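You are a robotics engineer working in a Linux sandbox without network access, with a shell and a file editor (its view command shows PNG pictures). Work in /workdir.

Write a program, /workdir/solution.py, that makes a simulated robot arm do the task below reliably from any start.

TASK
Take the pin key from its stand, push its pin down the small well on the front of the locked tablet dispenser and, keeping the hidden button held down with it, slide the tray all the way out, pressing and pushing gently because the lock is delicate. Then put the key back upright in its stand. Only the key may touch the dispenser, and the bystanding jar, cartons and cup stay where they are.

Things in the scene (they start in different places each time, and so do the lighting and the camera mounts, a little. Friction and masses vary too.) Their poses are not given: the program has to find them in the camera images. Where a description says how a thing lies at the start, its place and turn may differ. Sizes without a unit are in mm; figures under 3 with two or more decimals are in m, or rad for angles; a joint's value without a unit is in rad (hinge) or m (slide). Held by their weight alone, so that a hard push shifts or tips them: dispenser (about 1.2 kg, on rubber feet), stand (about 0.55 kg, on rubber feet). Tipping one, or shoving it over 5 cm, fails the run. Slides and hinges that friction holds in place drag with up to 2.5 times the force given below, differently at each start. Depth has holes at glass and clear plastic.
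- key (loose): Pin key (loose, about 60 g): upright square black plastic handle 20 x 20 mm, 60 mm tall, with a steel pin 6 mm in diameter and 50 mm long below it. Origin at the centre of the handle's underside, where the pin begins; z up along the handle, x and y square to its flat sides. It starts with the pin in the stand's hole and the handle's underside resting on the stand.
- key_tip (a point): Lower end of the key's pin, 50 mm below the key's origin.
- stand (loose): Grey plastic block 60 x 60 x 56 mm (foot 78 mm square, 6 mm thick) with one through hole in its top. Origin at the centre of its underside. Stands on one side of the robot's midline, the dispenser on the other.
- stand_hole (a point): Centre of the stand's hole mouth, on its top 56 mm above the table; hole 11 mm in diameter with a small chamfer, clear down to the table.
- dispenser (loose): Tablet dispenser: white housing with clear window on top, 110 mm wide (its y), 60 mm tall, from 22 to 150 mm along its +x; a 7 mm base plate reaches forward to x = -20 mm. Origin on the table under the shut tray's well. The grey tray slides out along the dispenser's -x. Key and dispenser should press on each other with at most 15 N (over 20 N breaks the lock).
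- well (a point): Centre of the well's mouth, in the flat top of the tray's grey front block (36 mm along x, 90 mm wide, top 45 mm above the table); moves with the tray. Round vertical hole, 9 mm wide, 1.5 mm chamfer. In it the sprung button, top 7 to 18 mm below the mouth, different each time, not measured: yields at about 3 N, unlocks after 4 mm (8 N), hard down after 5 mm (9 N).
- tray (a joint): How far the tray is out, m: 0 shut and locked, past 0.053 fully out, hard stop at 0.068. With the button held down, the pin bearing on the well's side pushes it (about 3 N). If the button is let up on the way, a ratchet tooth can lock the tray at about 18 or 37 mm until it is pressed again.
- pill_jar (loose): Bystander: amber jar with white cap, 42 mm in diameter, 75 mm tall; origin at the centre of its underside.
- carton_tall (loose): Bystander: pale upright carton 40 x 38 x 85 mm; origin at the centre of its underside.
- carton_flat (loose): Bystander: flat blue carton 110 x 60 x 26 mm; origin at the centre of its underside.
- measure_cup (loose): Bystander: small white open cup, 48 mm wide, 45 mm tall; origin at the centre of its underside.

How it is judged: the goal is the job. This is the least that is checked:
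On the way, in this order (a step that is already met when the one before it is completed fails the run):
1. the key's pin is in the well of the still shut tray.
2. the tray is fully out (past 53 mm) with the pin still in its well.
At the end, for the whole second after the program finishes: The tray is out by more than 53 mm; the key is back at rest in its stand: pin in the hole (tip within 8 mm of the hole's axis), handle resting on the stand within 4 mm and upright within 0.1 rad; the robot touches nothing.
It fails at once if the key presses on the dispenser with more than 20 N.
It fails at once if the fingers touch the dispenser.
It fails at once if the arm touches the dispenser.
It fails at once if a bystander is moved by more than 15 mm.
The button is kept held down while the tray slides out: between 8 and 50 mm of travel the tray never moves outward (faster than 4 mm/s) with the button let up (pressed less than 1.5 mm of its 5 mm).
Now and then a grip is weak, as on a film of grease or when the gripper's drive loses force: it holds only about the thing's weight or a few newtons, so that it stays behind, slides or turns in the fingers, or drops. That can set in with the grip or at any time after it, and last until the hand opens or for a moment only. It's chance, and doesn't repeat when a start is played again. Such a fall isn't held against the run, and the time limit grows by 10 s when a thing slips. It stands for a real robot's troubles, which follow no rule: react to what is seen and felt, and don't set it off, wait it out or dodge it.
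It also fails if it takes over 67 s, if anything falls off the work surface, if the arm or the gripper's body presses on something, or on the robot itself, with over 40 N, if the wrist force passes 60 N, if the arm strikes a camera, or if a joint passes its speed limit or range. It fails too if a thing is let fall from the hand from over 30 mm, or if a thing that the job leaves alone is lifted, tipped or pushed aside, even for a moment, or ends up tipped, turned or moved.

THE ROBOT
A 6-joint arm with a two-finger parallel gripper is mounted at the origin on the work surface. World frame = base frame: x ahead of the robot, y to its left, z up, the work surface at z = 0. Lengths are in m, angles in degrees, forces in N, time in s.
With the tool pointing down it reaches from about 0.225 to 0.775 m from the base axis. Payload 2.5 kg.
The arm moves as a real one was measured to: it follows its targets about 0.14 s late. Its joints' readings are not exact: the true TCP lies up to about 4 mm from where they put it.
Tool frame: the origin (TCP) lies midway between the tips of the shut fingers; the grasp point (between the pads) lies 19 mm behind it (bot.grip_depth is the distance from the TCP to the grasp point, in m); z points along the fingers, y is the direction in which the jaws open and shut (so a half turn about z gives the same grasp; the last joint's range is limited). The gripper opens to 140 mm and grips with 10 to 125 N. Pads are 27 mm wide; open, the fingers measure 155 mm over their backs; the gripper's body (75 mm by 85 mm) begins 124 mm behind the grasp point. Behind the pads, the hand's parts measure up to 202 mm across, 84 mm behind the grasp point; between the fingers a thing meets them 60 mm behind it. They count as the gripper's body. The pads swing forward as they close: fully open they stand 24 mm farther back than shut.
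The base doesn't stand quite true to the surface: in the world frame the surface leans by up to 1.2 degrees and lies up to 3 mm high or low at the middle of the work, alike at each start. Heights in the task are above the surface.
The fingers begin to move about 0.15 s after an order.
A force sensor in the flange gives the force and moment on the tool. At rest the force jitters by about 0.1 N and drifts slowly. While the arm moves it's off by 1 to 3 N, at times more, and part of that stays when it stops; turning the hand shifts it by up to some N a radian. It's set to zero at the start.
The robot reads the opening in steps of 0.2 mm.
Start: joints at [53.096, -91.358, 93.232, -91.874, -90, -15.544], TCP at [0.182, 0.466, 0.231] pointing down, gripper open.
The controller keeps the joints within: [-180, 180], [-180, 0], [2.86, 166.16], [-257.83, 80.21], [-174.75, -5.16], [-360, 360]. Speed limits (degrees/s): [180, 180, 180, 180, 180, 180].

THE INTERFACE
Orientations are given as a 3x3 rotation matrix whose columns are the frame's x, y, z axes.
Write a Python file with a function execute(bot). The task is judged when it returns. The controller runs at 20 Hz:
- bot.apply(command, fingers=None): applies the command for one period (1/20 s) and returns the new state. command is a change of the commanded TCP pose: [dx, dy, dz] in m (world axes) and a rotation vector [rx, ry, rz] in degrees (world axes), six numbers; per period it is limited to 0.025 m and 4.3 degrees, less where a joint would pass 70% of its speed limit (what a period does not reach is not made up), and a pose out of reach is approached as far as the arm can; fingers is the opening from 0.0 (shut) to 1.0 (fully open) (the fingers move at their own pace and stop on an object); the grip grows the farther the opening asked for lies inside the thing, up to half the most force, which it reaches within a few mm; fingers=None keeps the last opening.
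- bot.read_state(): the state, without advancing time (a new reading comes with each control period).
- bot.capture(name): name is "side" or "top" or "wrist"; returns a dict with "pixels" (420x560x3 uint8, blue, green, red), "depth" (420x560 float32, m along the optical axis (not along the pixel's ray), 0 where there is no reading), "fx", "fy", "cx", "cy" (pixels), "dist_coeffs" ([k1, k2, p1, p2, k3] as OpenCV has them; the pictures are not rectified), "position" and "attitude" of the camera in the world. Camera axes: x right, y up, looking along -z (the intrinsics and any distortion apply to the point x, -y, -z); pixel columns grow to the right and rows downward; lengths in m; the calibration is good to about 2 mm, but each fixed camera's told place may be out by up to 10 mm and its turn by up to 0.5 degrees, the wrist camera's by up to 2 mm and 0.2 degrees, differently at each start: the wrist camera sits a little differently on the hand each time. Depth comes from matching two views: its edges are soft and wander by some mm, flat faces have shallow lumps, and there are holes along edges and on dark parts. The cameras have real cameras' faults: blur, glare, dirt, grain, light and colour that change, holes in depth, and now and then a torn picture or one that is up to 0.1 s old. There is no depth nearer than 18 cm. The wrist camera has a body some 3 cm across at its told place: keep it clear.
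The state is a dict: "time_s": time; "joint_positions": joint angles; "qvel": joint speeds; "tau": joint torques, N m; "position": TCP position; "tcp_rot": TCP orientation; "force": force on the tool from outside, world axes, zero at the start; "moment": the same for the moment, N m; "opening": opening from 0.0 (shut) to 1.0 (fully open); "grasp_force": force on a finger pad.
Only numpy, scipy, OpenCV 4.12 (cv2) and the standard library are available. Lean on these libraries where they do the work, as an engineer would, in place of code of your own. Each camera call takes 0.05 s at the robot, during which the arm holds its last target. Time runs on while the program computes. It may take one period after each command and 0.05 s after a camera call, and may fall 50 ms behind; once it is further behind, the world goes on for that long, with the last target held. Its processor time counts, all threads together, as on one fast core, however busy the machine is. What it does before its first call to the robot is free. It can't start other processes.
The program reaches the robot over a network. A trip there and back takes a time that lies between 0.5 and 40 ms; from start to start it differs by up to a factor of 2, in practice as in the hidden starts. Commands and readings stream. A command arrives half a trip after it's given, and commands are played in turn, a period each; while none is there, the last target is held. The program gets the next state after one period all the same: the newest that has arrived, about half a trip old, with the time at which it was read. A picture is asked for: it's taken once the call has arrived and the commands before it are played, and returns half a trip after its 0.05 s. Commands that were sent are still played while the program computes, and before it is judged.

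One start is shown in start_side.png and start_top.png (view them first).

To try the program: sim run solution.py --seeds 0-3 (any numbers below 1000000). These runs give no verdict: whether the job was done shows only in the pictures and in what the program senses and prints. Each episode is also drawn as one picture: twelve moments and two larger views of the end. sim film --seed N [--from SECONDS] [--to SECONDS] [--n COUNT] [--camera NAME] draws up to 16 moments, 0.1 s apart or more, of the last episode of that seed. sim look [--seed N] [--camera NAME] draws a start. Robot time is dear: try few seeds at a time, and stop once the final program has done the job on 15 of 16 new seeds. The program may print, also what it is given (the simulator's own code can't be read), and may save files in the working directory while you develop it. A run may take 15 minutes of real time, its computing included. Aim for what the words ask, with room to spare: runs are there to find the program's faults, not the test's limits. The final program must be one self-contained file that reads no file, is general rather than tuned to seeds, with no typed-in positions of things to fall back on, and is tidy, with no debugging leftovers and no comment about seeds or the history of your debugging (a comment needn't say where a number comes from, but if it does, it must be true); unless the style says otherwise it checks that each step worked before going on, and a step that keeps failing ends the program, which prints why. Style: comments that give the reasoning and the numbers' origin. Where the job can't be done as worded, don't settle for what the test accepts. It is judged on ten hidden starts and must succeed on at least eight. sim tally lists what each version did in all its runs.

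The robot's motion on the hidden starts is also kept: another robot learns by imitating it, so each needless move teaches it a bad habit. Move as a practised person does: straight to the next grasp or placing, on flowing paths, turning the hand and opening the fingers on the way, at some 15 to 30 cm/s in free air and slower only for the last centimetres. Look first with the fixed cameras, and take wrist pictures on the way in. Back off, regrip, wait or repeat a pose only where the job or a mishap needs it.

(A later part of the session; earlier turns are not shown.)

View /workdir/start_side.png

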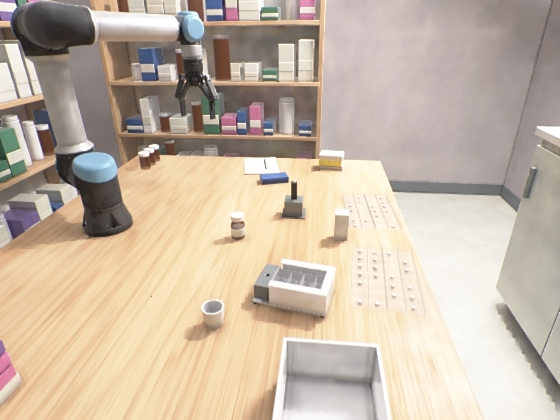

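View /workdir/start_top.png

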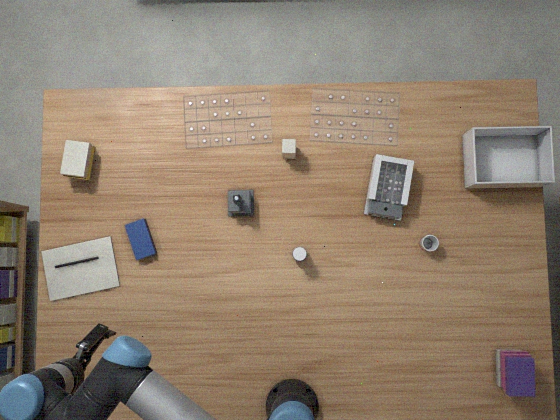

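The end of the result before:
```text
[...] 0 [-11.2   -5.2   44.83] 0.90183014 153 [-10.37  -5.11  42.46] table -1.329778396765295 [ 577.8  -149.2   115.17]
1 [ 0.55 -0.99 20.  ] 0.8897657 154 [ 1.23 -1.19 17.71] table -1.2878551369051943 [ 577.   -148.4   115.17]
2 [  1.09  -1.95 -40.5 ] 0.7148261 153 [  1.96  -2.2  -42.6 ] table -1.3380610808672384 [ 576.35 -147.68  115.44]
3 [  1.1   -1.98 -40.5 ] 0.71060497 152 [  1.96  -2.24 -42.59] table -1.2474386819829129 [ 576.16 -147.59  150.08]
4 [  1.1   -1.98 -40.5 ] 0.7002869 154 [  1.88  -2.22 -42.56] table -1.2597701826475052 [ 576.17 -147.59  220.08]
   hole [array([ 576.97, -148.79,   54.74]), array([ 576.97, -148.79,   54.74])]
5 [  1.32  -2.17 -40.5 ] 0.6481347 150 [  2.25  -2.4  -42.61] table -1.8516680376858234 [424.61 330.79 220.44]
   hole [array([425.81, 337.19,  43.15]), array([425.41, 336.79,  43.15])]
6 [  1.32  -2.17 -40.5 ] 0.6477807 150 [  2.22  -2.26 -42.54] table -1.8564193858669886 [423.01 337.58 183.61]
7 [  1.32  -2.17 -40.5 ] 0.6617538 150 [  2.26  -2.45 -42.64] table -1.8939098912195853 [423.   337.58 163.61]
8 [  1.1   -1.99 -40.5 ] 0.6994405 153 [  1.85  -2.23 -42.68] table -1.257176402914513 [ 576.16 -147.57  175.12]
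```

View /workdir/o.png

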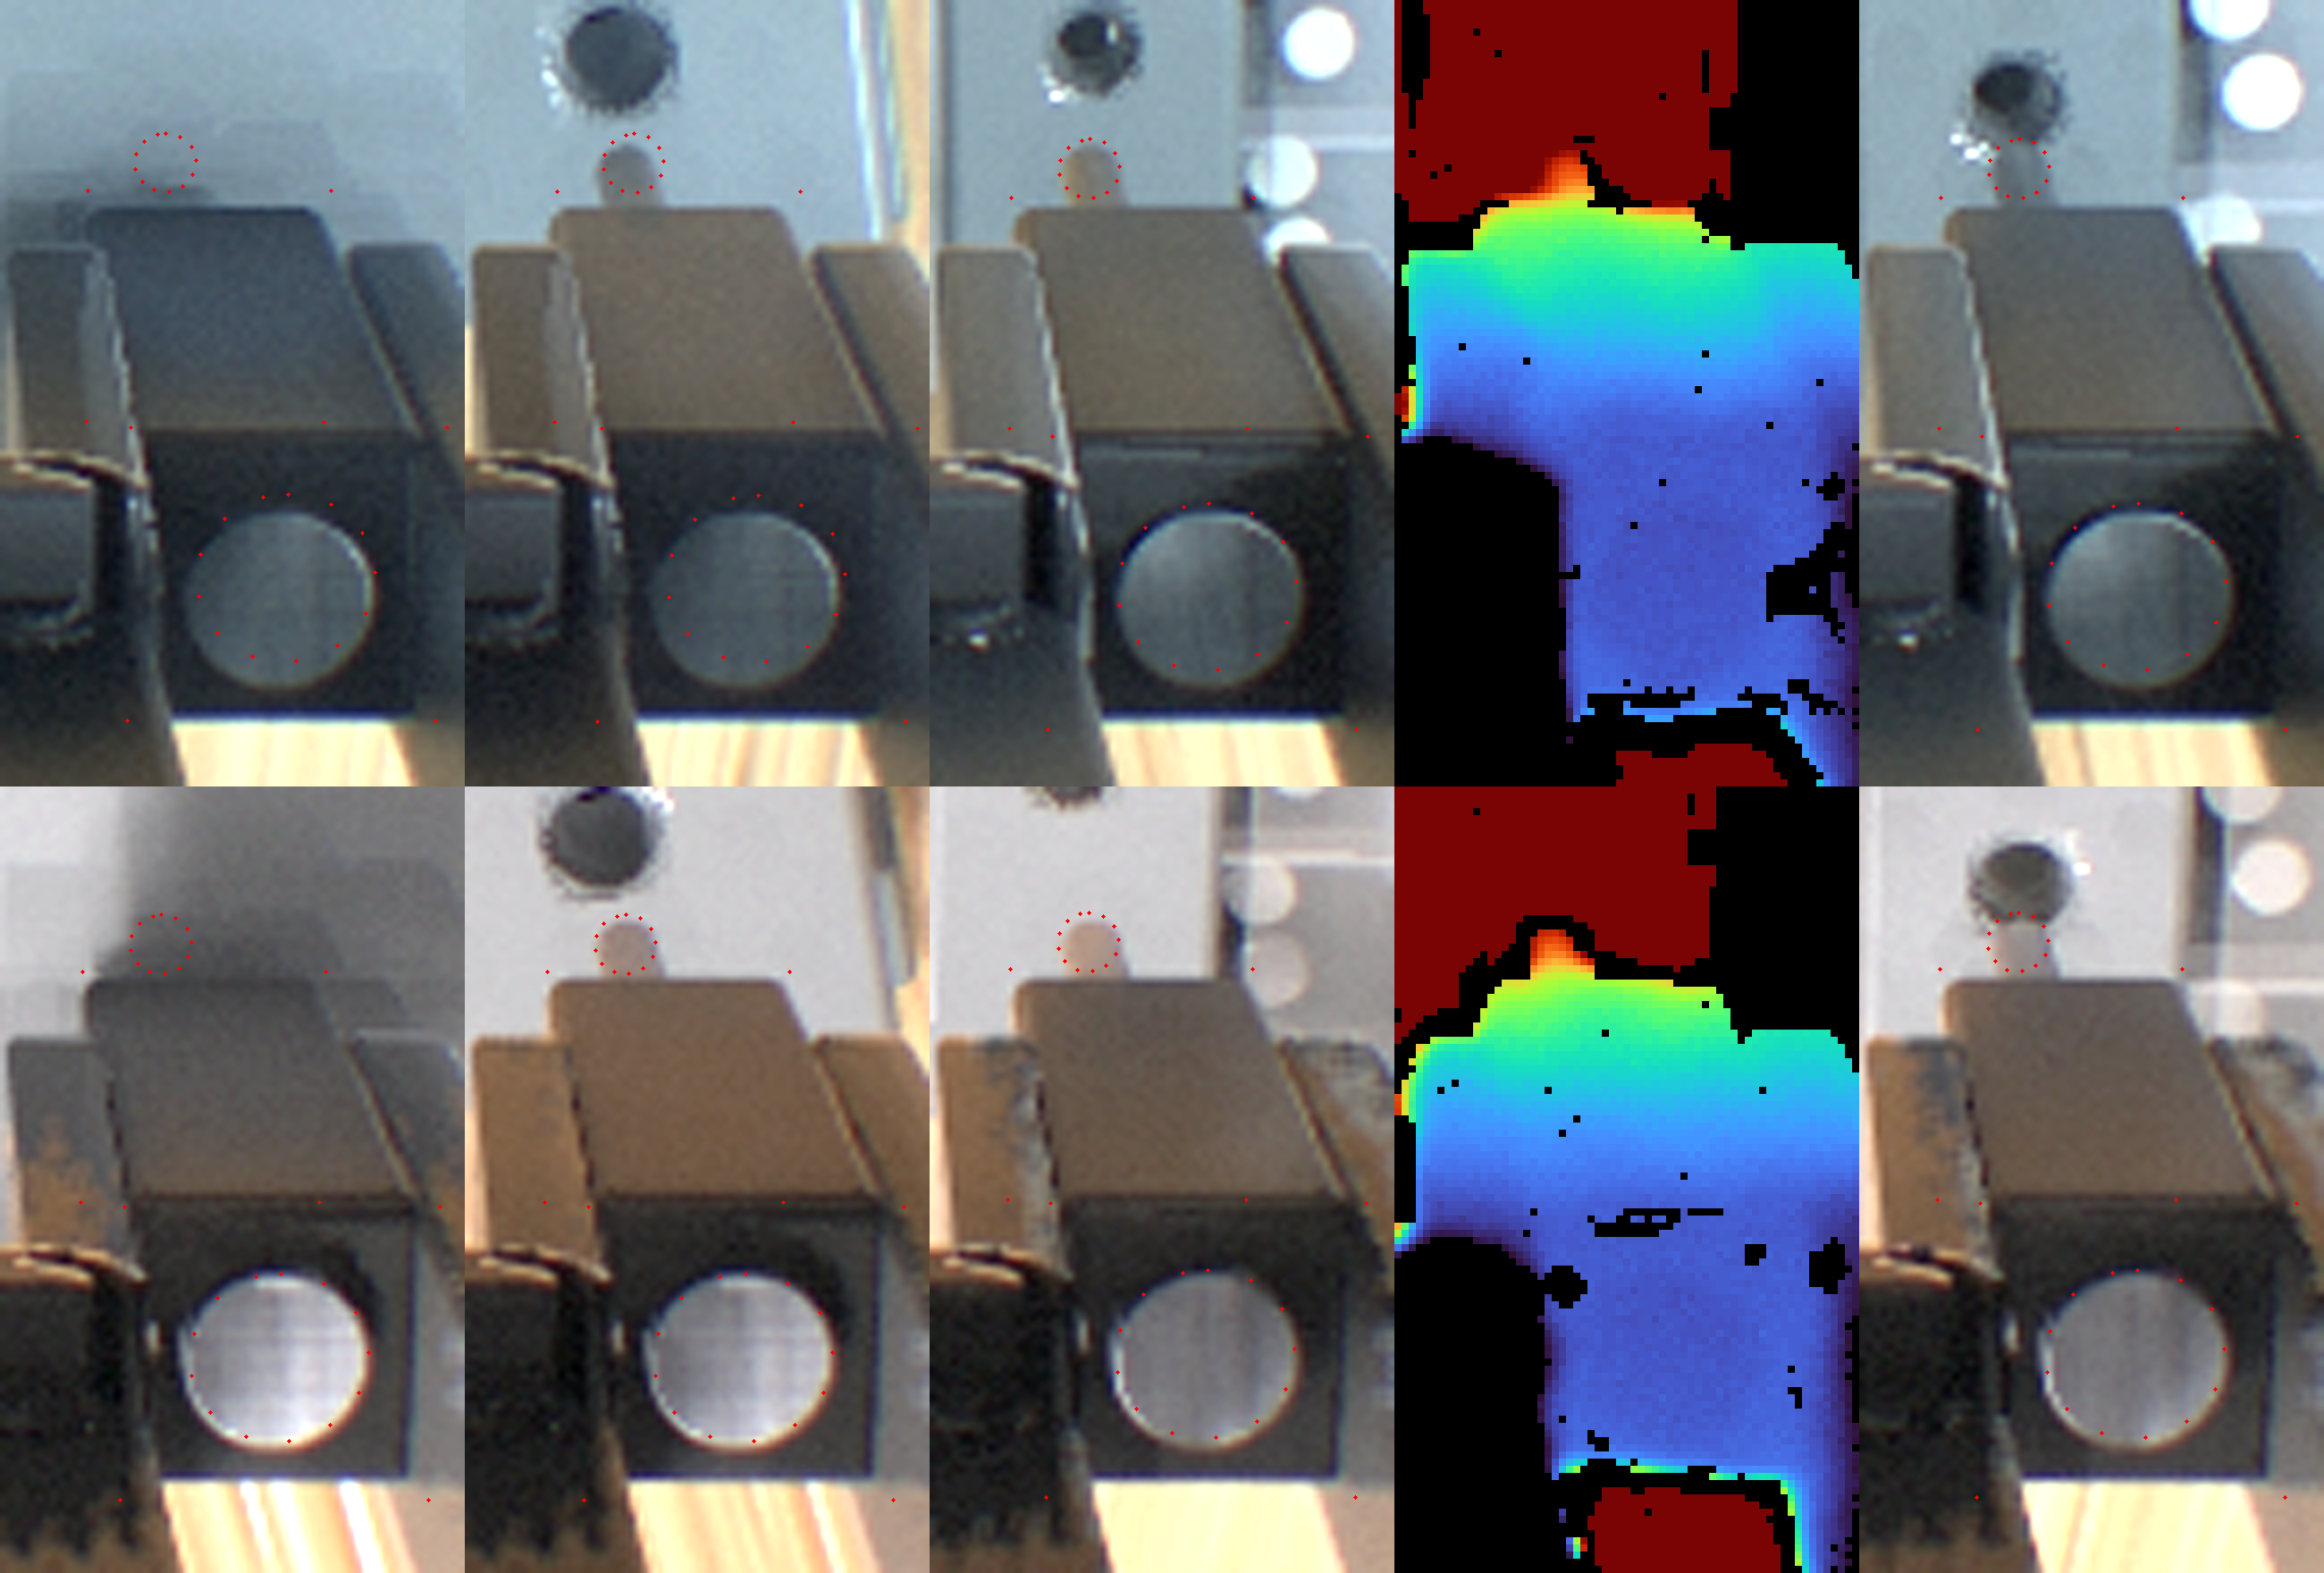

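```bash
cd /workdir; cat > solution.py <<'E'
"""Open the tablet dispenser with the pin key, then put the key back in its stand.

The top camera finds the stand and the dispenser to about a centimetre. The wrist camera then
measures both the held key and the hole it must enter, so that the errors of the camera's mount
and of the arm's joints cancel. The last millimetres go by force.

Units are m, rad, N and s. Positions are in the "level" frame: the world frame turned about the
robot's base until the table is horizontal. The hand frame has its origin at the TCP, x along the
jaws' travel, y towards the wrist camera and z up the fingers.
"""
import copy

import cv2
import numpy as np
from scipy.spatial.transform import Rotation

# Sizes from the task's description.
HANDLE_HALF, HANDLE_LENGTH, PIN_LENGTH = 0.010, 0.060, 0.050
STAND_TOP, WELL_TOP, HOUSING_TOP = 0.056, 0.045, 0.060
TRAY_OUT = 0.053
BUTTON_RATE = 1200.0        # N/m: 3 N to 9 N over 5 mm
DEEPEST_PRESS = 0.023       # the button lies at most 18 mm down and travels 5 mm
FULL_OPENING = 0.140
PERIOD = 0.05

# Measured in wrist pictures: the bright cap on the handle, and how large the holes look (their
# bore plus the shaded part of the chamfer).
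CAP_RADIUS, CAP_RISE = 0.0057, 0.0024
WELL_RADIUS, STAND_HOLE_RADIUS = 0.005, 0.0058
KEY_LENGTH = CAP_RISE + HANDLE_LENGTH + PIN_LENGTH

CAP_IN_HAND = 0.042         # cap above the TCP: puts the grasp point amid 40 mm of gripped handle
OPEN = 0.056 / FULL_OPENING  # 18 mm to spare on each side, and the fingers stay above the stand
CARRY_HEIGHT = 0.105        # of the pin's tip: 20 mm over the tallest bystander
FAST = 0.27
HAND_TRAVEL = 0.065         # less the pin's play and flex, leaves the tray between 53 and 68 mm

UP = np.array([0.0, 0.0, 1.0])
TOOL_IN_HAND = np.array([[0.0, 1, 0], [1, 0, 0], [0, 0, -1]])


class Failure(Exception):
    """The job cannot go on."""


class Retry(Exception):
    """A step went wrong in a way that another try may cure."""


class Slipped(Retry):
    """The key moved in the fingers."""


class Dropped(Retry):
    """The key has left the fingers."""


def heading(angle):
    return np.array([np.cos(angle), np.sin(angle), 0.0])


def attitude(yaw, lean):
    """The hand's frame: turned by yaw about the vertical, then leant about the jaws' travel."""
    return Rotation.from_euler("ZX", [yaw, lean]).as_matrix()


def wrap(angle, period):
    return (angle + period / 2) % period - period / 2


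# ---------------------------------------------------------------------------------------------
# Seeing
# ---------------------------------------------------------------------------------------------

class View:
    """One picture from the top or the wrist camera (neither has lens distortion)."""

    def __init__(self, shot, level):
        self.depth = shot["depth"]
        grey = cv2.medianBlur(cv2.cvtColor(shot["pixels"], cv2.COLOR_BGR2GRAY), 3)
        # On a log scale an edge has the same strength in dim light as in bright.
        self.tone = np.log(grey.astype(np.float32) + 10)
        self.origin = level @ shot["position"]
        self.axes = level @ shot["attitude"] * [1, -1, -1]
        self.focal = np.array([shot["fx"], shot["fy"]])
        self.centre = np.array([shot["cx"], shot["cy"]])
        self.plane = self._fit_table()

    def _fit_table(self):
        points = self.cloud(6)
        points = points[(self.depth[::6, ::6] > 0) & (abs(points[..., 2]) < 0.03)]
        if len(points) < 300:
            raise Retry("the table is not in the picture")
        basis = np.c_[points[:, :2], np.ones(len(points))]
        keep = np.ones(len(points), bool)
        for _ in range(5):
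            plane = np.linalg.lstsq(basis[keep], points[keep, 2], rcond=None)[0]
            error = abs(basis @ plane - points[:, 2])
            keep = error <= 3 * np.median(error)
        return plane

    def seen_from(self, origin, axes):
        """The same picture with all positions given in another frame."""
        view = copy.copy(self)
        view.origin, view.axes = axes.T @ (self.origin - origin), axes.T @ self.axes
        return view

    def above_table(self, point, height):
        return np.r_[point[:2], point[:2] @ self.plane[:2] + self.plane[2] + height]

    def heights(self, points):
        return points[..., 2] - points[..., :2] @ self.plane[:2] - self.plane[2]

    def rays(self, pixels):
        flat = (pixels - self.centre) / self.focal
        return np.concatenate([flat, np.ones_like(flat[..., :1])], -1) @ self.axes.T

    def project(self, points):
        local = (points - self.origin) @ self.axes
        return local[..., :2] / local[..., 2:] * self.focal + self.centre

    def cloud(self, stride=1):
        rows, columns = self.depth.shape
        pixels = np.dstack(np.meshgrid(np.arange(0, columns, stride), np.arange(0, rows, stride)))
        return self.origin + self.rays(pixels) * self.depth[::stride, ::stride, None]

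    def sample(self, points, image=None):
        """Tone (or another image) at an array of 3D points."""
        pixels = self.project(points).astype(np.float32).reshape(-1, points.shape[-2], 2)
        image = self.tone if image is None else image
        values = cv2.remap(image, pixels, None, cv2.INTER_LINEAR, borderMode=cv2.BORDER_REPLICATE)
        return values.reshape(points.shape[:-1] + image.shape[2:])

    def surface_at(self, point):
        """Where the line of sight through a point meets a surface; None in a depth hole."""
        pixel = self.project(point)
        u, v = np.maximum(np.round(pixel).astype(int), 4)
        patch = self.depth[v - 4:v + 5, u - 4:u + 5]
        if np.count_nonzero(patch) < 15:
            return None
        return self.origin + self.rays(pixel) * np.median(patch[patch > 0])


def grid(centre, half, cell):
    """A horizontal square of points, indexed by x and then y."""
    n = round(half / cell)
    x, y = np.mgrid[-n:n + 1, -n:n + 1] * cell
    return centre + np.dstack([x, y, 0 * x])


def peak(score):
    return np.unravel_index(score.argmax(), score.shape)


def survey(view):
    """Rough stand position, well position and dispenser yaw from the top camera."""
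    seen, height = view.depth > 0, view.heights(view.cloud())
    layers = np.dstack([~seen, seen & (height > 0.03) & (height < 0.135), seen & (height < 0.025),
                        view.tone]).astype(np.float32)
    # Map everything ahead of the robot at the height of the stand's and the housing's tops.
    cell = 0.003
    points = grid(view.above_table(np.array([0.5, 0.0]), STAND_TOP), 0.7, cell)[100:-100]
    hole, raised, floor, tone = cv2.split(view.sample(points, layers))
    reach = np.hypot(points[..., 0], points[..., 1])
    reachable = (reach > 0.225) & (reach < 0.85)
    offsets = grid(np.zeros(3), 0.12, cell)
    radius = np.linalg.norm(offsets, axis=2)

    def mean(image, inner, outer):
        ring = ((radius >= inner) & (radius < outer)).astype(np.float32)
        return cv2.filter2D(image, -1, ring / ring.sum())

    # The stand is the only dark, raised island 60 mm across.
    darker = np.clip(2 * (mean(tone, 0.05, 0.06) - mean(tone, 0, 0.028)), 0, 1)
    score = mean(raised + 0.6 * hole, 0, 0.028) * mean(floor, 0.05, 0.06) * darker * reachable
    if score.max() < 0.4:
        raise Retry("the top camera does not show the stand")
    stand = points[peak(score)]

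    # The dispenser's clear window is the only hole in the depth with a raised rim.
    score = mean(hole, 0, 0.03) * mean(raised, 0.042, 0.075) * reachable
    if score.max() < 0.22:
        raise Retry("the top camera does not show the dispenser")
    near = grid(points[peak(score)], 0.15, cell)
    patch = np.ascontiguousarray(view.sample(near, layers)[..., :2])
    window_x = 0.080        # the window, 116 by 74 mm in the top pictures, starts at x = 22 mm

    def match(yaw):
        x, y = offsets @ heading(yaw) + window_x, abs(offsets @ heading(yaw + np.pi / 2))

        def box(start, end, half_width):
            inside = np.minimum(np.minimum(x - start, end - x), half_width - y)
            return np.clip(inside / cell + 0.5, 0, 1)

        window = box(0.022, 0.138, 0.037)
        body = np.maximum(box(0.022, 0.150, 0.055), box(-0.018, 0.030, 0.045))
        template = np.dstack([window, body - window]).astype(np.float32)
        fit = cv2.matchTemplate(patch, template, cv2.TM_CCORR_NORMED)
        return fit.max(), yaw, near[tuple(np.add(peak(fit), len(template) // 2))]

    def best(yaws):
        return max(map(match, yaws), key=lambda fit: fit[0])

    # The outline is nearly the same both ways round; the grey tray block marks the front.
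    _, yaw, centre = best(np.radians(np.arange(-90, 90, 12)))
    _, yaw, centre = max((best(yaw + turn + np.radians([-8, -4, 0, 4, 8])) for turn in (0, np.pi)),
                         key=lambda fit: fit[0])
    return stand, centre - window_x * heading(yaw), wrap(yaw, 2 * np.pi)


def find_disc(view, near, search, radius, sign):
    """Centre and match (0 to 1) of a bright (sign 1) or dark (-1) level disc at near's height."""
    cell, border = 0.0004, 0.003
    distance = np.linalg.norm(grid(np.zeros(3), radius + border, cell), axis=2)
    template = (sign * np.clip((radius - distance) / 0.0006, -1, 1)).astype(np.float32)
    points = grid(near, search + radius + border, cell)
    score = cv2.matchTemplate(view.sample(points), template, cv2.TM_CCOEFF_NORMED)
    return points[tuple(np.add(peak(score), len(template) // 2))], score.max()


def find_hole(view, near, height, radius, search):
    centre, match = find_disc(view, view.above_table(near, height), search, radius, -1)
    if match < 0.6:
        raise Retry("the hole is not to be seen")
    return centre


def find_cap(view, near, search):
    """Centre of the key's cap: its direction from the picture, its distance from the depth."""
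    centre, match = find_disc(view, near, search, CAP_RADIUS, 1)
    surface = view.surface_at(centre)
    if match < 0.45 or surface is None:
        return None
    centre, _ = find_disc(view, surface, 0.001, CAP_RADIUS, 1)
    # Reflections shade the cap unevenly and pull the match aside; a circle through its edge
    # is not misled by them.
    spokes = np.array([heading(a) for a in np.radians(np.arange(0, 360, 10))])
    radii = CAP_RADIUS + np.linspace(-0.0018, 0.0018, 37)
    profile = view.sample(centre + spokes[:, None] * radii[:, None])
    edge = radii[3:-3][(profile[:, :-6] - profile[:, 6:]).argmax(1)]
    basis, keep = np.c_[spokes[:, :2], np.ones(len(spokes))], np.ones(len(spokes), bool)
    for _ in range(3):
        circle = np.linalg.lstsq(basis[keep], edge[keep], rcond=None)[0]
        error = abs(basis @ circle - edge)
        keep = error <= 2.5 * np.median(error)
    return centre + np.r_[circle[:2], 0]


def key_yaw(view, cap):
    """Turn of the standing key, modulo 90 degrees, from the edges of its handle."""
    yaws = np.radians(np.arange(360))
    normals = np.array([heading(a) for a in yaws])
    sides = np.cross(UP, normals)[:, None] * np.linspace(-0.008, 0.008, 17)[:, None]
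    across = np.arange(HANDLE_HALF - 0.002, HANDLE_HALF + 0.0025, 0.0005)

    def edge_strength(centre):
        profile = np.array([view.sample(centre + normals[:, None] * r + sides) for r in across])
        return np.linalg.norm((profile[2:] - profile[:-2]).mean(2), axis=0)

    top = cap - CAP_RISE * UP
    facing = normals @ (view.origin - top) > 0.02
    score = edge_strength(top) + facing * edge_strength(top - HANDLE_LENGTH * UP)
    return yaws[score.reshape(4, 90).sum(0).argmax()]


def dispenser_yaw(view, well, rough):
    """The yaw at which the housing's long edge and the tray block's edges are sharpest."""
    def sharpness(yaw):
        x, y = heading(yaw), heading(yaw + np.pi / 2)
        total = 0
        # Only the half nearer the camera is used: the hand hides the other.
        for along, span, normal, offsets, rise in (
                (x, (0.030, 0.140), y, (0.025, 0.062), HOUSING_TOP - WELL_TOP),
                (y, (0.008, 0.042), x, (-0.024, 0.024), 0.0)):
            points = (well + rise * UP + np.arange(*offsets, 0.0007)[:, None, None] * normal
                      + np.arange(*span, 0.002)[:, None] * along)
            total += np.sum(np.diff(view.sample(points).sum(1)) ** 2)
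        return total

    return max(rough + np.radians(np.arange(-9, 9.1, 0.3)), key=sharpness)


class Grip:
    """How the key lies in the hand: its cap's place, and its lean about the jaws' travel."""

    def __init__(self, cap, lean=0.0):
        self.cap, self.lean = cap, lean
        self.tip = cap - KEY_LENGTH * attitude(0, lean)[:, 2]


def find_grip(view, expected):
    """Measure the held key in a view given in the hand's frame; None if it is not there."""
    cap = find_cap(view, expected.cap, 0.012)
    if cap is None or abs(cap[0]) > 0.006 or not 0 < cap[2] < 0.075:
        return None
    # The pin mirrors its surroundings and is hard to see, but the dark handle's lower edge is not.
    leans = np.radians(np.arange(-12, 12.01, 0.1))
    edge = np.array([[x, HANDLE_HALF, -CAP_RISE - HANDLE_LENGTH + 0.001]
                     for x in np.linspace(-0.007, 0.007, 15)])
    turns = Rotation.from_rotvec(np.outer(leans, [1, 0, 0])).as_matrix()
    profile = view.sample(cap + edge @ turns.transpose(0, 2, 1))
    step = np.median(profile[10:] - profile[:-10], axis=1)
    step = np.convolve(step, np.ones(5) / 5, "same")
    return Grip(cap, leans[5 + step.argmax()] if step.max() > 0.08 else expected.lean)
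E
cat > t3.py <<'E'
import pickle,glob,time
from solution import *
np.set_printoptions(precision=2,suppress=True,linewidth=200)
for f in sorted(glob.glob('d/g*')):
  for c in pickle.load(open(f,'rb'))['top']:
    t=time.process_time();s,w,a=survey(View(c,np.eye(3)));print(s*1e3,w*1e3,np.degrees(a),time.process_time()-t)
for f in sorted(glob.glob('d/h*')):
    g=pickle.load(open(f,'rb'));Q=g['Q']
    for j,(c,s,n) in enumerate(g['pics']):
        t=time.process_time();v=View(c,Q);p=Q@s['position'];R=Q@s['tcp_rot']@TOOL_IN_HAND
        if j<2: cap=find_cap(v,g['key'],.025);print(cap*1e3,v.heights(cap),np.degrees(key_yaw(v,cap)),time.process_time()-t)
        else:
            G=find_grip(v.seen_from(p,R),Grip(np.array([0,0,.042])));print(j,G.cap*1e3,np.degrees(G.lean).round(1),G.tip*1e3,time.process_time()-t)
        if j in(5,6):print('yaw',np.degrees([g['a'],dispenser_yaw(v,g['well'],g['a'])]),time.process_time()-t)
E
python3 t3.py
```

```text
[527.   102.    65.22] [ 558.05 -269.79   65.22] 2.0000000000000027 0.10615271999999998
[524. 102.  65.] [ 558.05 -269.79   65.  ] 2.0000000000000027 0.09163966999999995
[ 539.   -165.     53.39] [561.92 258.72  53.39] -18.0 0.0874169079999998
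[ 539.   -168.     53.64] [561.92 258.72  53.64] -18.0 0.08820448800000014
[584.   -66.    55.39] [534.92 189.72  55.39] -18.0 0.08931775699999989
[584.   -66.    55.57] [534.92 189.72  55.57] -18.0 0.0896724980000001
[641.  132.   47.8] [ 510.92 -285.72   47.8 ] 18.0 0.0880477369999999
[641.   132.    47.85] [ 513.92 -285.72   47.85] 18.0 0.09061331900000003
[ 662.   -192.     49.45] [579.92 126.72  49.45] -18.0 0.08752218599999995
[ 659.   -189.     49.37] [579.92 126.72  49.37] -18.0 0.08803065699999979
[536.  273.   49.9] [ 418.22 -148.11   49.9 ] -9.99999999999999 0.0879519660000001
[536.   273.    49.97] [ 418.22 -148.11   49.97] -9.99999999999999 0.08883720699999986
[491.03 189.57 117.06] 0.11935924177722446 7.0 0.012496309999999955
[491.28 189.19 116.89] 0.11910131552564214 8.0 0.01087562799999997
2 [-2.16  0.22 43.3 ] -0.5 [ -2.16  -0.76 -69.1 ] 0.0055972629999998524
3 [-2.12  0.23 43.27] 3.9 [ -2.12   7.87 -68.87] 0.0050698529999997355
4 [-2.12  0.21 43.21] -0.5 [ -2.12  -0.77 -69.19] 0.00498746299999997
5 [-2.08  0.28 43.27] -0.5 [ -2.08  -0.7  -69.13] 0.004599573999999773
yaw [-11.  -10.1] 0.017735864000000046
6 [-2.1   0.26 43.27] -0.5 [ -2.1   -0.73 -69.12] 0.00508234399999985
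yaw [-11.  -10.1] 0.018099673999999677
7 [-2.06  0.21 43.19] -0.4 [ -2.06  -0.57 -69.21] 0.0056680430000000115
8 [-2.13  0.26 43.41] -0.4 [ -2.13  -0.52 -68.99] 0.005061632999999954
[ 577.74 -148.46  117.51] 0.11877844842325812 74.0 0.011616032000000054
[ 577.12 -147.54  117.45] 0.11874711039020154 74.0 0.011007527999999933
2 [-2.45  1.63 42.55] -0.5 [ -2.45   0.65 -69.84] 0.005358982999999817
3 [-2.49  1.63 42.65] 0.0 [ -2.49   1.63 -69.75] 0.004893247000000045
4 [-2.42  1.6  42.47] -0.8 [ -2.42   0.03 -69.92] 0.0048167530000000625
5 [-2.46  1.62 42.66] -0.8 [ -2.46   0.05 -69.72] 0.0048599530000004165
yaw [13.  12.4] 0.018193753000000257
6 [-2.46  1.6  42.5 ] -0.8 [ -2.46   0.03 -69.89] 0.005704433000000009
yaw [13.  12.4] 0.01929069399999994
7 [-2.47  1.7  42.67] -0.9 [ -2.47  -0.07 -69.72] 0.005648203999999879
8 [-2.47  1.67 42.72] -0.8 [ -2.47   0.1  -69.66] 0.0051937230000000945
```

```bash
cd /workdir; python3 - <<'E'
s=open('solution.py').read()
s=s.replace("""    edge = np.array([[x, HANDLE_HALF, -CAP_RISE - HANDLE_LENGTH + 0.001]
""","""    # That edge is rounded, so its outline lies a little inside the handle's 20 mm.
    edge = np.array([[x, HANDLE_HALF - 0.0008, -CAP_RISE - HANDLE_LENGTH]
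""").replace("CAP_RADIUS, CAP_RISE = 0.0057, 0.0024","CAP_RADIUS, CAP_RISE = 0.0057, 0.0025")
s+='''

# ---------------------------------------------------------------------------------------------
# Moving
# ---------------------------------------------------------------------------------------------

class Stroke:
    """A smooth displacement of (x, y, z, yaw, lean): speed up, cruise, slow down."""

    def __init__(self, delta, speed):
        distance, turn = np.linalg.norm(delta[:3]), np.linalg.norm(delta[3:])
        # Mean acceleration stays under 0.7 m/s2, and turning under 60 of the 86 degrees/s allowed.
        cruise = max(distance / speed, turn / np.radians(60), np.sqrt(distance / 0.7), 0.15)
        ramp = min(cruise, max(distance / cruise / 0.7, 0.3))
        times = np.arange(PERIOD / 2, cruise + ramp, PERIOD)
        rise = np.clip(np.minimum(times, cruise + ramp - times) / ramp, 0, 1)
        weights = np.sin(rise * np.pi / 2) ** 2
        self.steps = list(np.outer(weights / weights.sum(), delta))


class Arm:
    """Streams the sum of overlapping strokes, so that corners and corrections blend in."""

    def __init__(self, bot):
        self.bot = bot
        self.level = np.eye(3)
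        self.strokes = []
        self.fingers = None
        self.holding = False
        self._read(bot.read_state())
        # The wrist camera's depth gives the table's lean to some 0.3 degrees.
        view = self.look()
        self.mount = self.axes.T @ (view.origin - self.position), self.axes.T @ view.axes
        self.level = Rotation.from_rotvec([-view.plane[1], view.plane[0], 0]).as_matrix()
        self._read(bot.read_state())
        self.pose = np.r_[self.position, np.arctan2(self.axes[1, 0], self.axes[0, 0]), 0]
        self.sent_axes = self.axes

    def _read(self, state):
        self.time = state["time_s"]
        self.position = self.level @ state["position"]
        self.axes = self.level @ state["tcp_rot"] @ TOOL_IN_HAND
        self.force = self.level @ state["force"]
        self.gap = state["opening"] * FULL_OPENING
        self.squeeze = state["grasp_force"]

    def look(self, camera="wrist"):
        return View(self.bot.capture(camera), self.level)

    def in_hand(self, view):
        """A wrist view in the frame that the hand had when the picture was taken."""
        axes = view.axes @ self.mount[1].T
        return view.seen_from(view.origin - axes @ self.mount[0], axes)

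    @property
    def goal(self):
        return self.pose + sum(sum(stroke.steps) for stroke in self.strokes)

    def head_for(self, position, yaw=None, lean=None, speed=FAST):
        """Add the stroke that takes the present goal to a new one, and return it."""
        goal = self.goal
        target = np.r_[position, goal[3] if yaw is None else yaw, goal[4] if lean is None else lean]
        self.strokes.append(Stroke(target - goal, speed))
        return self.strokes[-1]

    def head_to_height(self, z, speed=FAST):
        return self.head_for(np.r_[self.goal[:2], z], speed=speed)

    def tick(self, shift=(0, 0, 0)):
        """One control period of the strokes, plus an extra shift."""
        step = np.r_[shift, 0.0, 0.0] + sum(stroke.steps.pop(0) for stroke in self.strokes)
        self.strokes = [stroke for stroke in self.strokes if stroke.steps]
        # What exceeds the controller's limits would be lost, so it is carried over instead.
        excess = max(np.linalg.norm(step[:3]) / 0.02, np.linalg.norm(step[3:]) / np.radians(3.8))
        if excess > 1:
            self.strokes.append(Stroke(step - step / excess, FAST))
            step /= excess
        self.pose = self.pose + step
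        axes = attitude(*self.pose[3:])
        turn = Rotation.from_matrix(axes @ self.sent_axes.T).as_rotvec(degrees=True)
        self.sent_axes = axes
        self._read(self.bot.apply(np.r_[step[:3] @ self.level, turn @ self.level], self.fingers))
        if self.holding and self.gap < 0.012:
            self.holding = False
            raise Dropped("the key left the fingers")

    def follow(self, stroke, overlap=0.0):
        """Move on until the stroke has only `overlap` seconds left."""
        while len(stroke.steps) > round(overlap / PERIOD):
            self.tick()

    def dwell(self, seconds):
        for _ in range(round(seconds / PERIOD)):
            self.tick()

    def finish(self):
        while self.strokes:
            self.tick()

    def halt(self):
        self.strokes = []

    def close(self):
        self.fingers = 0.0
        self.dwell(0.25)
        for _ in range(14):
            before = self.gap, self.squeeze
            self.tick()
            if self.gap < 0.03 and before[0] - self.gap < 0.0003 and self.squeeze - before[1] < 3:
                break
        if not 0.015 < self.gap < 0.0225:
            raise Slipped(f"the fingers closed to {self.gap * 1000:.0f} mm, not on the key's flats")
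        self.holding = True

    def open(self):
        self.fingers, self.holding = OPEN, False
        self.dwell(0.25)


# ---------------------------------------------------------------------------------------------
# The job
# ---------------------------------------------------------------------------------------------

def sight(arm, measure, camera="wrist"):
    """Measure something in a new picture; a torn or blurred one is simply taken again."""
    for tries_left in (2, 1, 0):
        try:
            return measure(arm.look(camera))
        except Retry:
            if not tries_left:
                raise
            arm.dwell(0.15)


class Job:
    def __init__(self, bot):
        self.arm = Arm(bot)
        self.stand, self.well, self.yaw = sight(self.arm, survey, "top")
        self.stand = np.r_[self.stand[:2], STAND_TOP]
        self.well = np.r_[self.well[:2], WELL_TOP]
        self.shut_well = None
        self.grip = None
        self.bias = np.zeros(3)

    def tip(self):
        return self.arm.position + self.arm.axes @ self.grip.tip

    def aim_tip(self, point, yaw=None, speed=FAST):
        """Head for the pose in which the key hangs upright with its tip at a point."""
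        yaw = self.arm.goal[3] if yaw is None else yaw
        lean = -self.grip.lean
        return self.arm.head_for(point - attitude(yaw, lean) @ self.grip.tip, yaw, lean, speed)

    def push(self):
        return self.arm.force - self.bias

    def take_key(self):
        arm = self.arm

        def see_key(near, search):
            def measure(view):
                cap = find_cap(view, view.above_table(near, STAND_TOP + HANDLE_LENGTH), search)
                if cap is None or abs(view.heights(cap) - STAND_TOP - HANDLE_LENGTH) > 0.008:
                    raise Retry("the key is not to be seen in its stand")
                self.stand = view.above_table(cap, STAND_TOP)
                return cap, self.yaw + wrap(key_yaw(view, cap) - self.yaw, np.pi / 2)
            return sight(arm, measure)

        arm.fingers = OPEN
        arm.follow(arm.head_for(np.r_[self.stand[:2], 0.175], self.yaw, 0), overlap=0.1)
        arm.head_to_height(0.145, speed=0.06)
        arm.dwell(0.1)
        cap, yaw = see_key(self.stand, 0.028)
        arm.follow(arm.head_for(cap + 0.015 * UP, yaw))
        arm.head_to_height(cap[2] - CAP_IN_HAND, speed=0.08)
        arm.dwell(0.1)
        cap, seen_yaw = see_key(cap, 0.012)
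        self.stand_yaw = yaw + wrap(seen_yaw - yaw, np.pi / 2)
        arm.head_for(cap - CAP_IN_HAND * UP, self.stand_yaw)
        arm.finish()
        arm.close()
        self.grip = Grip(CAP_IN_HAND * UP)
        # Look while the pin is still in the stand: a key that stays behind is then still safe.
        arm.head_to_height(CARRY_HEIGHT - self.grip.tip[2], speed=0.12)
        arm.dwell(0.35)
        self.check_grip(sight(arm, lambda view: view), lean=False)

    def check_grip(self, view, lean=True):
        grip = find_grip(self.arm.in_hand(view), self.grip)
        if grip is None:
            raise Retry("the key is not to be seen in the hand")
        print("grip", grip.cap * 1e3, np.degrees(grip.lean))
        self.grip = grip if lean else Grip(grip.cap, self.grip.lean)

    def carry_to(self, hole, yaw, height, radius, on_sight=None):
        """Bring the tip to 4 mm above a hole; returns the hole's measured centre."""
        arm = self.arm

        def see_hole(near, search):
            def measure(view):
                self.check_grip(view)
                centre = find_hole(view, near, height, radius, search)
                return view, centre
            return sight(arm, measure)

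        while self.tip()[2] < 0.065 and arm.strokes:
            arm.tick()
        # Aim a little short of the hole as the camera sees it, so that the key does not hide it.
        hover = np.r_[hole[:2], CARRY_HEIGHT] - 0.008 * heading(yaw + np.pi / 2)
        arm.follow(self.aim_tip(hover, yaw))
        arm.dwell(0.05)
        view, hole = see_hole(hole, 0.02)
        if on_sight:
            yaw = on_sight(view, hole)
        arm.follow(self.aim_tip(hole + 0.038 * UP, yaw))
        self.aim_tip(hole + 0.004 * UP, speed=0.06)
        arm.dwell(0.1)
        view, hole = see_hole(hole, 0.006)
        self.aim_tip(hole + 0.004 * UP)
        arm.finish()
        return hole

    def enter(self, hole):
        """Feel the tip 4 mm into a hole, giving way to its chamfer."""
        arm = self.arm
        free = []
        while self.tip()[2] > hole[2] + 0.0015 or len(free) < 4:
            arm.tick(-0.006 * PERIOD * UP)
            free.append(arm.force)
        self.bias = np.mean(free[-5:], axis=0)
        for _ in range(60):
            if self.tip()[2] < hole[2] - 0.004:
                return
            push = self.push()
            sink = 0.006 * np.clip(1 - (push[2] - 0.8) / 2.0, -1, 1)
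            arm.tick(self.give_way(push) - sink * PERIOD * UP)
        raise Retry("the pin does not go into the hole")

    @staticmethod
    def give_way(push, slack=1.0):
        size = np.hypot(*push[:2])
        return np.r_[push[:2], 0] / max(size, 1e-6) * np.clip(size - slack, 0, 4) * 0.0008 * PERIOD

    def press_button(self):
        arm = self.arm
        touched = None
        for _ in range(160):
            push, depth = self.push(), self.well[2] - self.tip()[2]
            if touched is None and push[2] > 2.0:
                touched = depth
            if push[2] > 9.5:
                return
            if depth > DEEPEST_PRESS + 0.002 or touched is not None and depth > touched + 0.008:
                raise Slipped("the key slid up in the fingers instead of pressing the button")
            if touched is None:
                sink = 0.010
            else:
                lag = arm.position[2] - arm.pose[2]
                sink = np.clip(((8.3 - push[2]) / BUTTON_RATE - lag) / 0.2, 0.0012, 0.010)
            arm.tick(self.give_way(push, 1.5) - sink * PERIOD * UP)
        raise Retry("the button does not go down")

    def slide_tray(self):
        arm = self.arm
        out, across = -heading(self.yaw), heading(self.yaw + np.pi / 2)
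        speed = 0.0
        while True:
            push = self.push()
            travel = (arm.pose[:3] + attitude(*arm.pose[3:]) @ self.grip.tip - self.shut_well) @ out
            if travel > HAND_TRAVEL - 0.0002:
                break
            if push[2] < 6.0 or -push @ out > 10.5:
                raise Retry("the tray sticks")
            top = 0.005 if (self.tip() - self.well) @ out < 0.005 else 0.025
            speed = min(speed + 0.003, top, np.sqrt(0.08 * (HAND_TRAVEL - travel)))
            rise = 0.00025 * (push[2] - np.clip(push[2], 9.5, 10.5))
            arm.tick((speed * out + rise * UP) * PERIOD + self.give_way((push @ across) * across))
        arm.dwell(0.15)
        arm.follow(arm.head_for(arm.pose[:3] - 0.002 * out))

    def run(self):
        arm = self.arm
        self.take_key()

        def orient(view, well):
            self.yaw = dispenser_yaw(view, well, self.yaw)
            return self.yaw
        self.well = self.shut_well = self.carry_to(self.well, self.yaw, WELL_TOP, WELL_RADIUS, orient)
        print("enter", arm.time)
        self.enter(self.well)
        print("press", arm.time)
        self.press_button()
        print("slide", arm.time)
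        self.slide_tray()
        print("up", arm.time)
        arm.follow(arm.head_to_height(CARRY_HEIGHT - self.grip.tip[2], speed=0.15), overlap=0.1)
        view = arm.look()
        print((find_hole(view, self.tip(), WELL_TOP, WELL_RADIUS, 0.008) - self.shut_well) @ attitude(self.yaw, 0))
        self.stand = self.carry_to(self.stand, self.yaw, STAND_TOP, STAND_HOLE_RADIUS)
        print("enter", arm.time)
        self.enter(self.stand)
        self.aim_tip(np.r_[self.tip()[:2], self.stand[2] - PIN_LENGTH + 0.002], speed=0.08)
        arm.finish()
        while self.push()[2] < 2.5:
            arm.tick(-0.005 * PERIOD * UP)
        print("seated", self.tip() - self.stand)
        arm.open()
        arm.follow(arm.head_to_height(0.15))
        arm.dwell(0.2)
        arm.look()


def execute(bot):
    try:
        Job(bot).run()
    except (Failure, Retry) as problem:
        print("Stopped:", problem)
'''
open('solution.py','w').write(s)
E
cat > hook.py <<'E'

import pickle as _pk
np.set_printoptions(precision=4,suppress=True,linewidth=200)
_execute=execute
class _Bot:
    def __init__(s,b): s.b=b;s.log=[];s.pics=[];s.grip_depth=b.grip_depth;s.f=None
    def read_state(s): return s.b.read_state()
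    def capture(s,n):
        c=s.b.capture(n);s.pics.append((n,c,s.b.read_state()));return c
    def apply(s,c,fingers=None):
        import sys
        fr=sys._getframe(1);names=[];job=None
        while fr:
            names.append(fr.f_code.co_name)
            if type(fr.f_locals.get('self')).__name__=='Job':job=fr.f_locals['self']
            fr=fr.f_back
        names=[n for n in names if n not in('tick','follow','dwell','finish','sight')]
        if 'FAULT' in globals(): c,fingers=FAULT(s,job,names,c,fingers)
        st=s.b.apply(c,fingers);e=None
        if job is not None and getattr(job,'grip',None) is not None:
            A=attitude(job.yaw,0);h=job.shut_well if job.shut_well is not None else job.well
            if np.linalg.norm(job.tip()-job.stand)<np.linalg.norm(job.tip()-h):h=job.stand
            L=job.arm.level;e=((L@st['position']+L@st['tcp_rot']@TOOL_IN_HAND@job.grip.tip-h)@A,(L@st['force']-job.bias)@A)
        s.log.append((names[0],np.array(c),fingers,st,e));return st
def execute(bot):
    b=_Bot(bot)
    try:_execute(b)
    finally:
        import zlib
        name='d/r%05d.pkl'%(zlib.crc32(np.round(b.pics[1][1]['position'],4).tobytes())%100000)
        print(name);_pk.dump(dict(log=b.log,pics=b.pics),open(name,'wb'))
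E
cat > tr.py <<'E'
import pickle,sys,numpy as np
np.set_printoptions(precision=1,suppress=True,linewidth=200,formatter={'float':'{:6.1f}'.format})
g=pickle.load(open(sys.argv[1],'rb'));a,b=map(float,sys.argv[2:4]);k=int(sys.argv[4]) if len(sys.argv)>4 else 1
for n,c,f,s,e in [l for l in g['log'] if a<=l[3]['time_s']<=b][::k]:
    print('%.2f %-12s'%(s['time_s'],n),'v',c[:3]*2e4,*( ('tip',e[0]*1e3,'F',e[1]) if e else (s['position']*1e3,)),'%.1f %.1f'%(s['opening']*140,s['grasp_force']))
E
cat solution.py hook.py > dev.py; sim run dev.py --seeds 8
```

```text
seed 8: ran (28.17 s, 0.11 s of it while the program computed)
  peaks (forces smoothed over 0.04 s; joint_speed as a share of its limit): {'wrist_N': 13.96, 'joint_speed': 0.3}
  printed:
    grip [-2.4533  0.7429 41.5977] 0.0
    grip [-2.4499  0.7147 41.699 ] -0.30000000000004157
    grip [-2.4905  0.7591 41.7287] -0.30000000000004157
    enter 10.0417
    press 11.5417
    slide 13.8917
    up 18.4417
    [-0.0609  0.0009  0.0001]
    grip [-2.4253  0.6795 41.4418] -0.30000000000004157
    grip [-2.4163  0.7282 41.7334] -0.30000000000004157
    enter 22.9167
    seated [-0.0001  0.     -0.0496]
    d/r89861.pkl
seed 8 drawn, picture: /workdir/pics/film_14_8.png
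1 run
```

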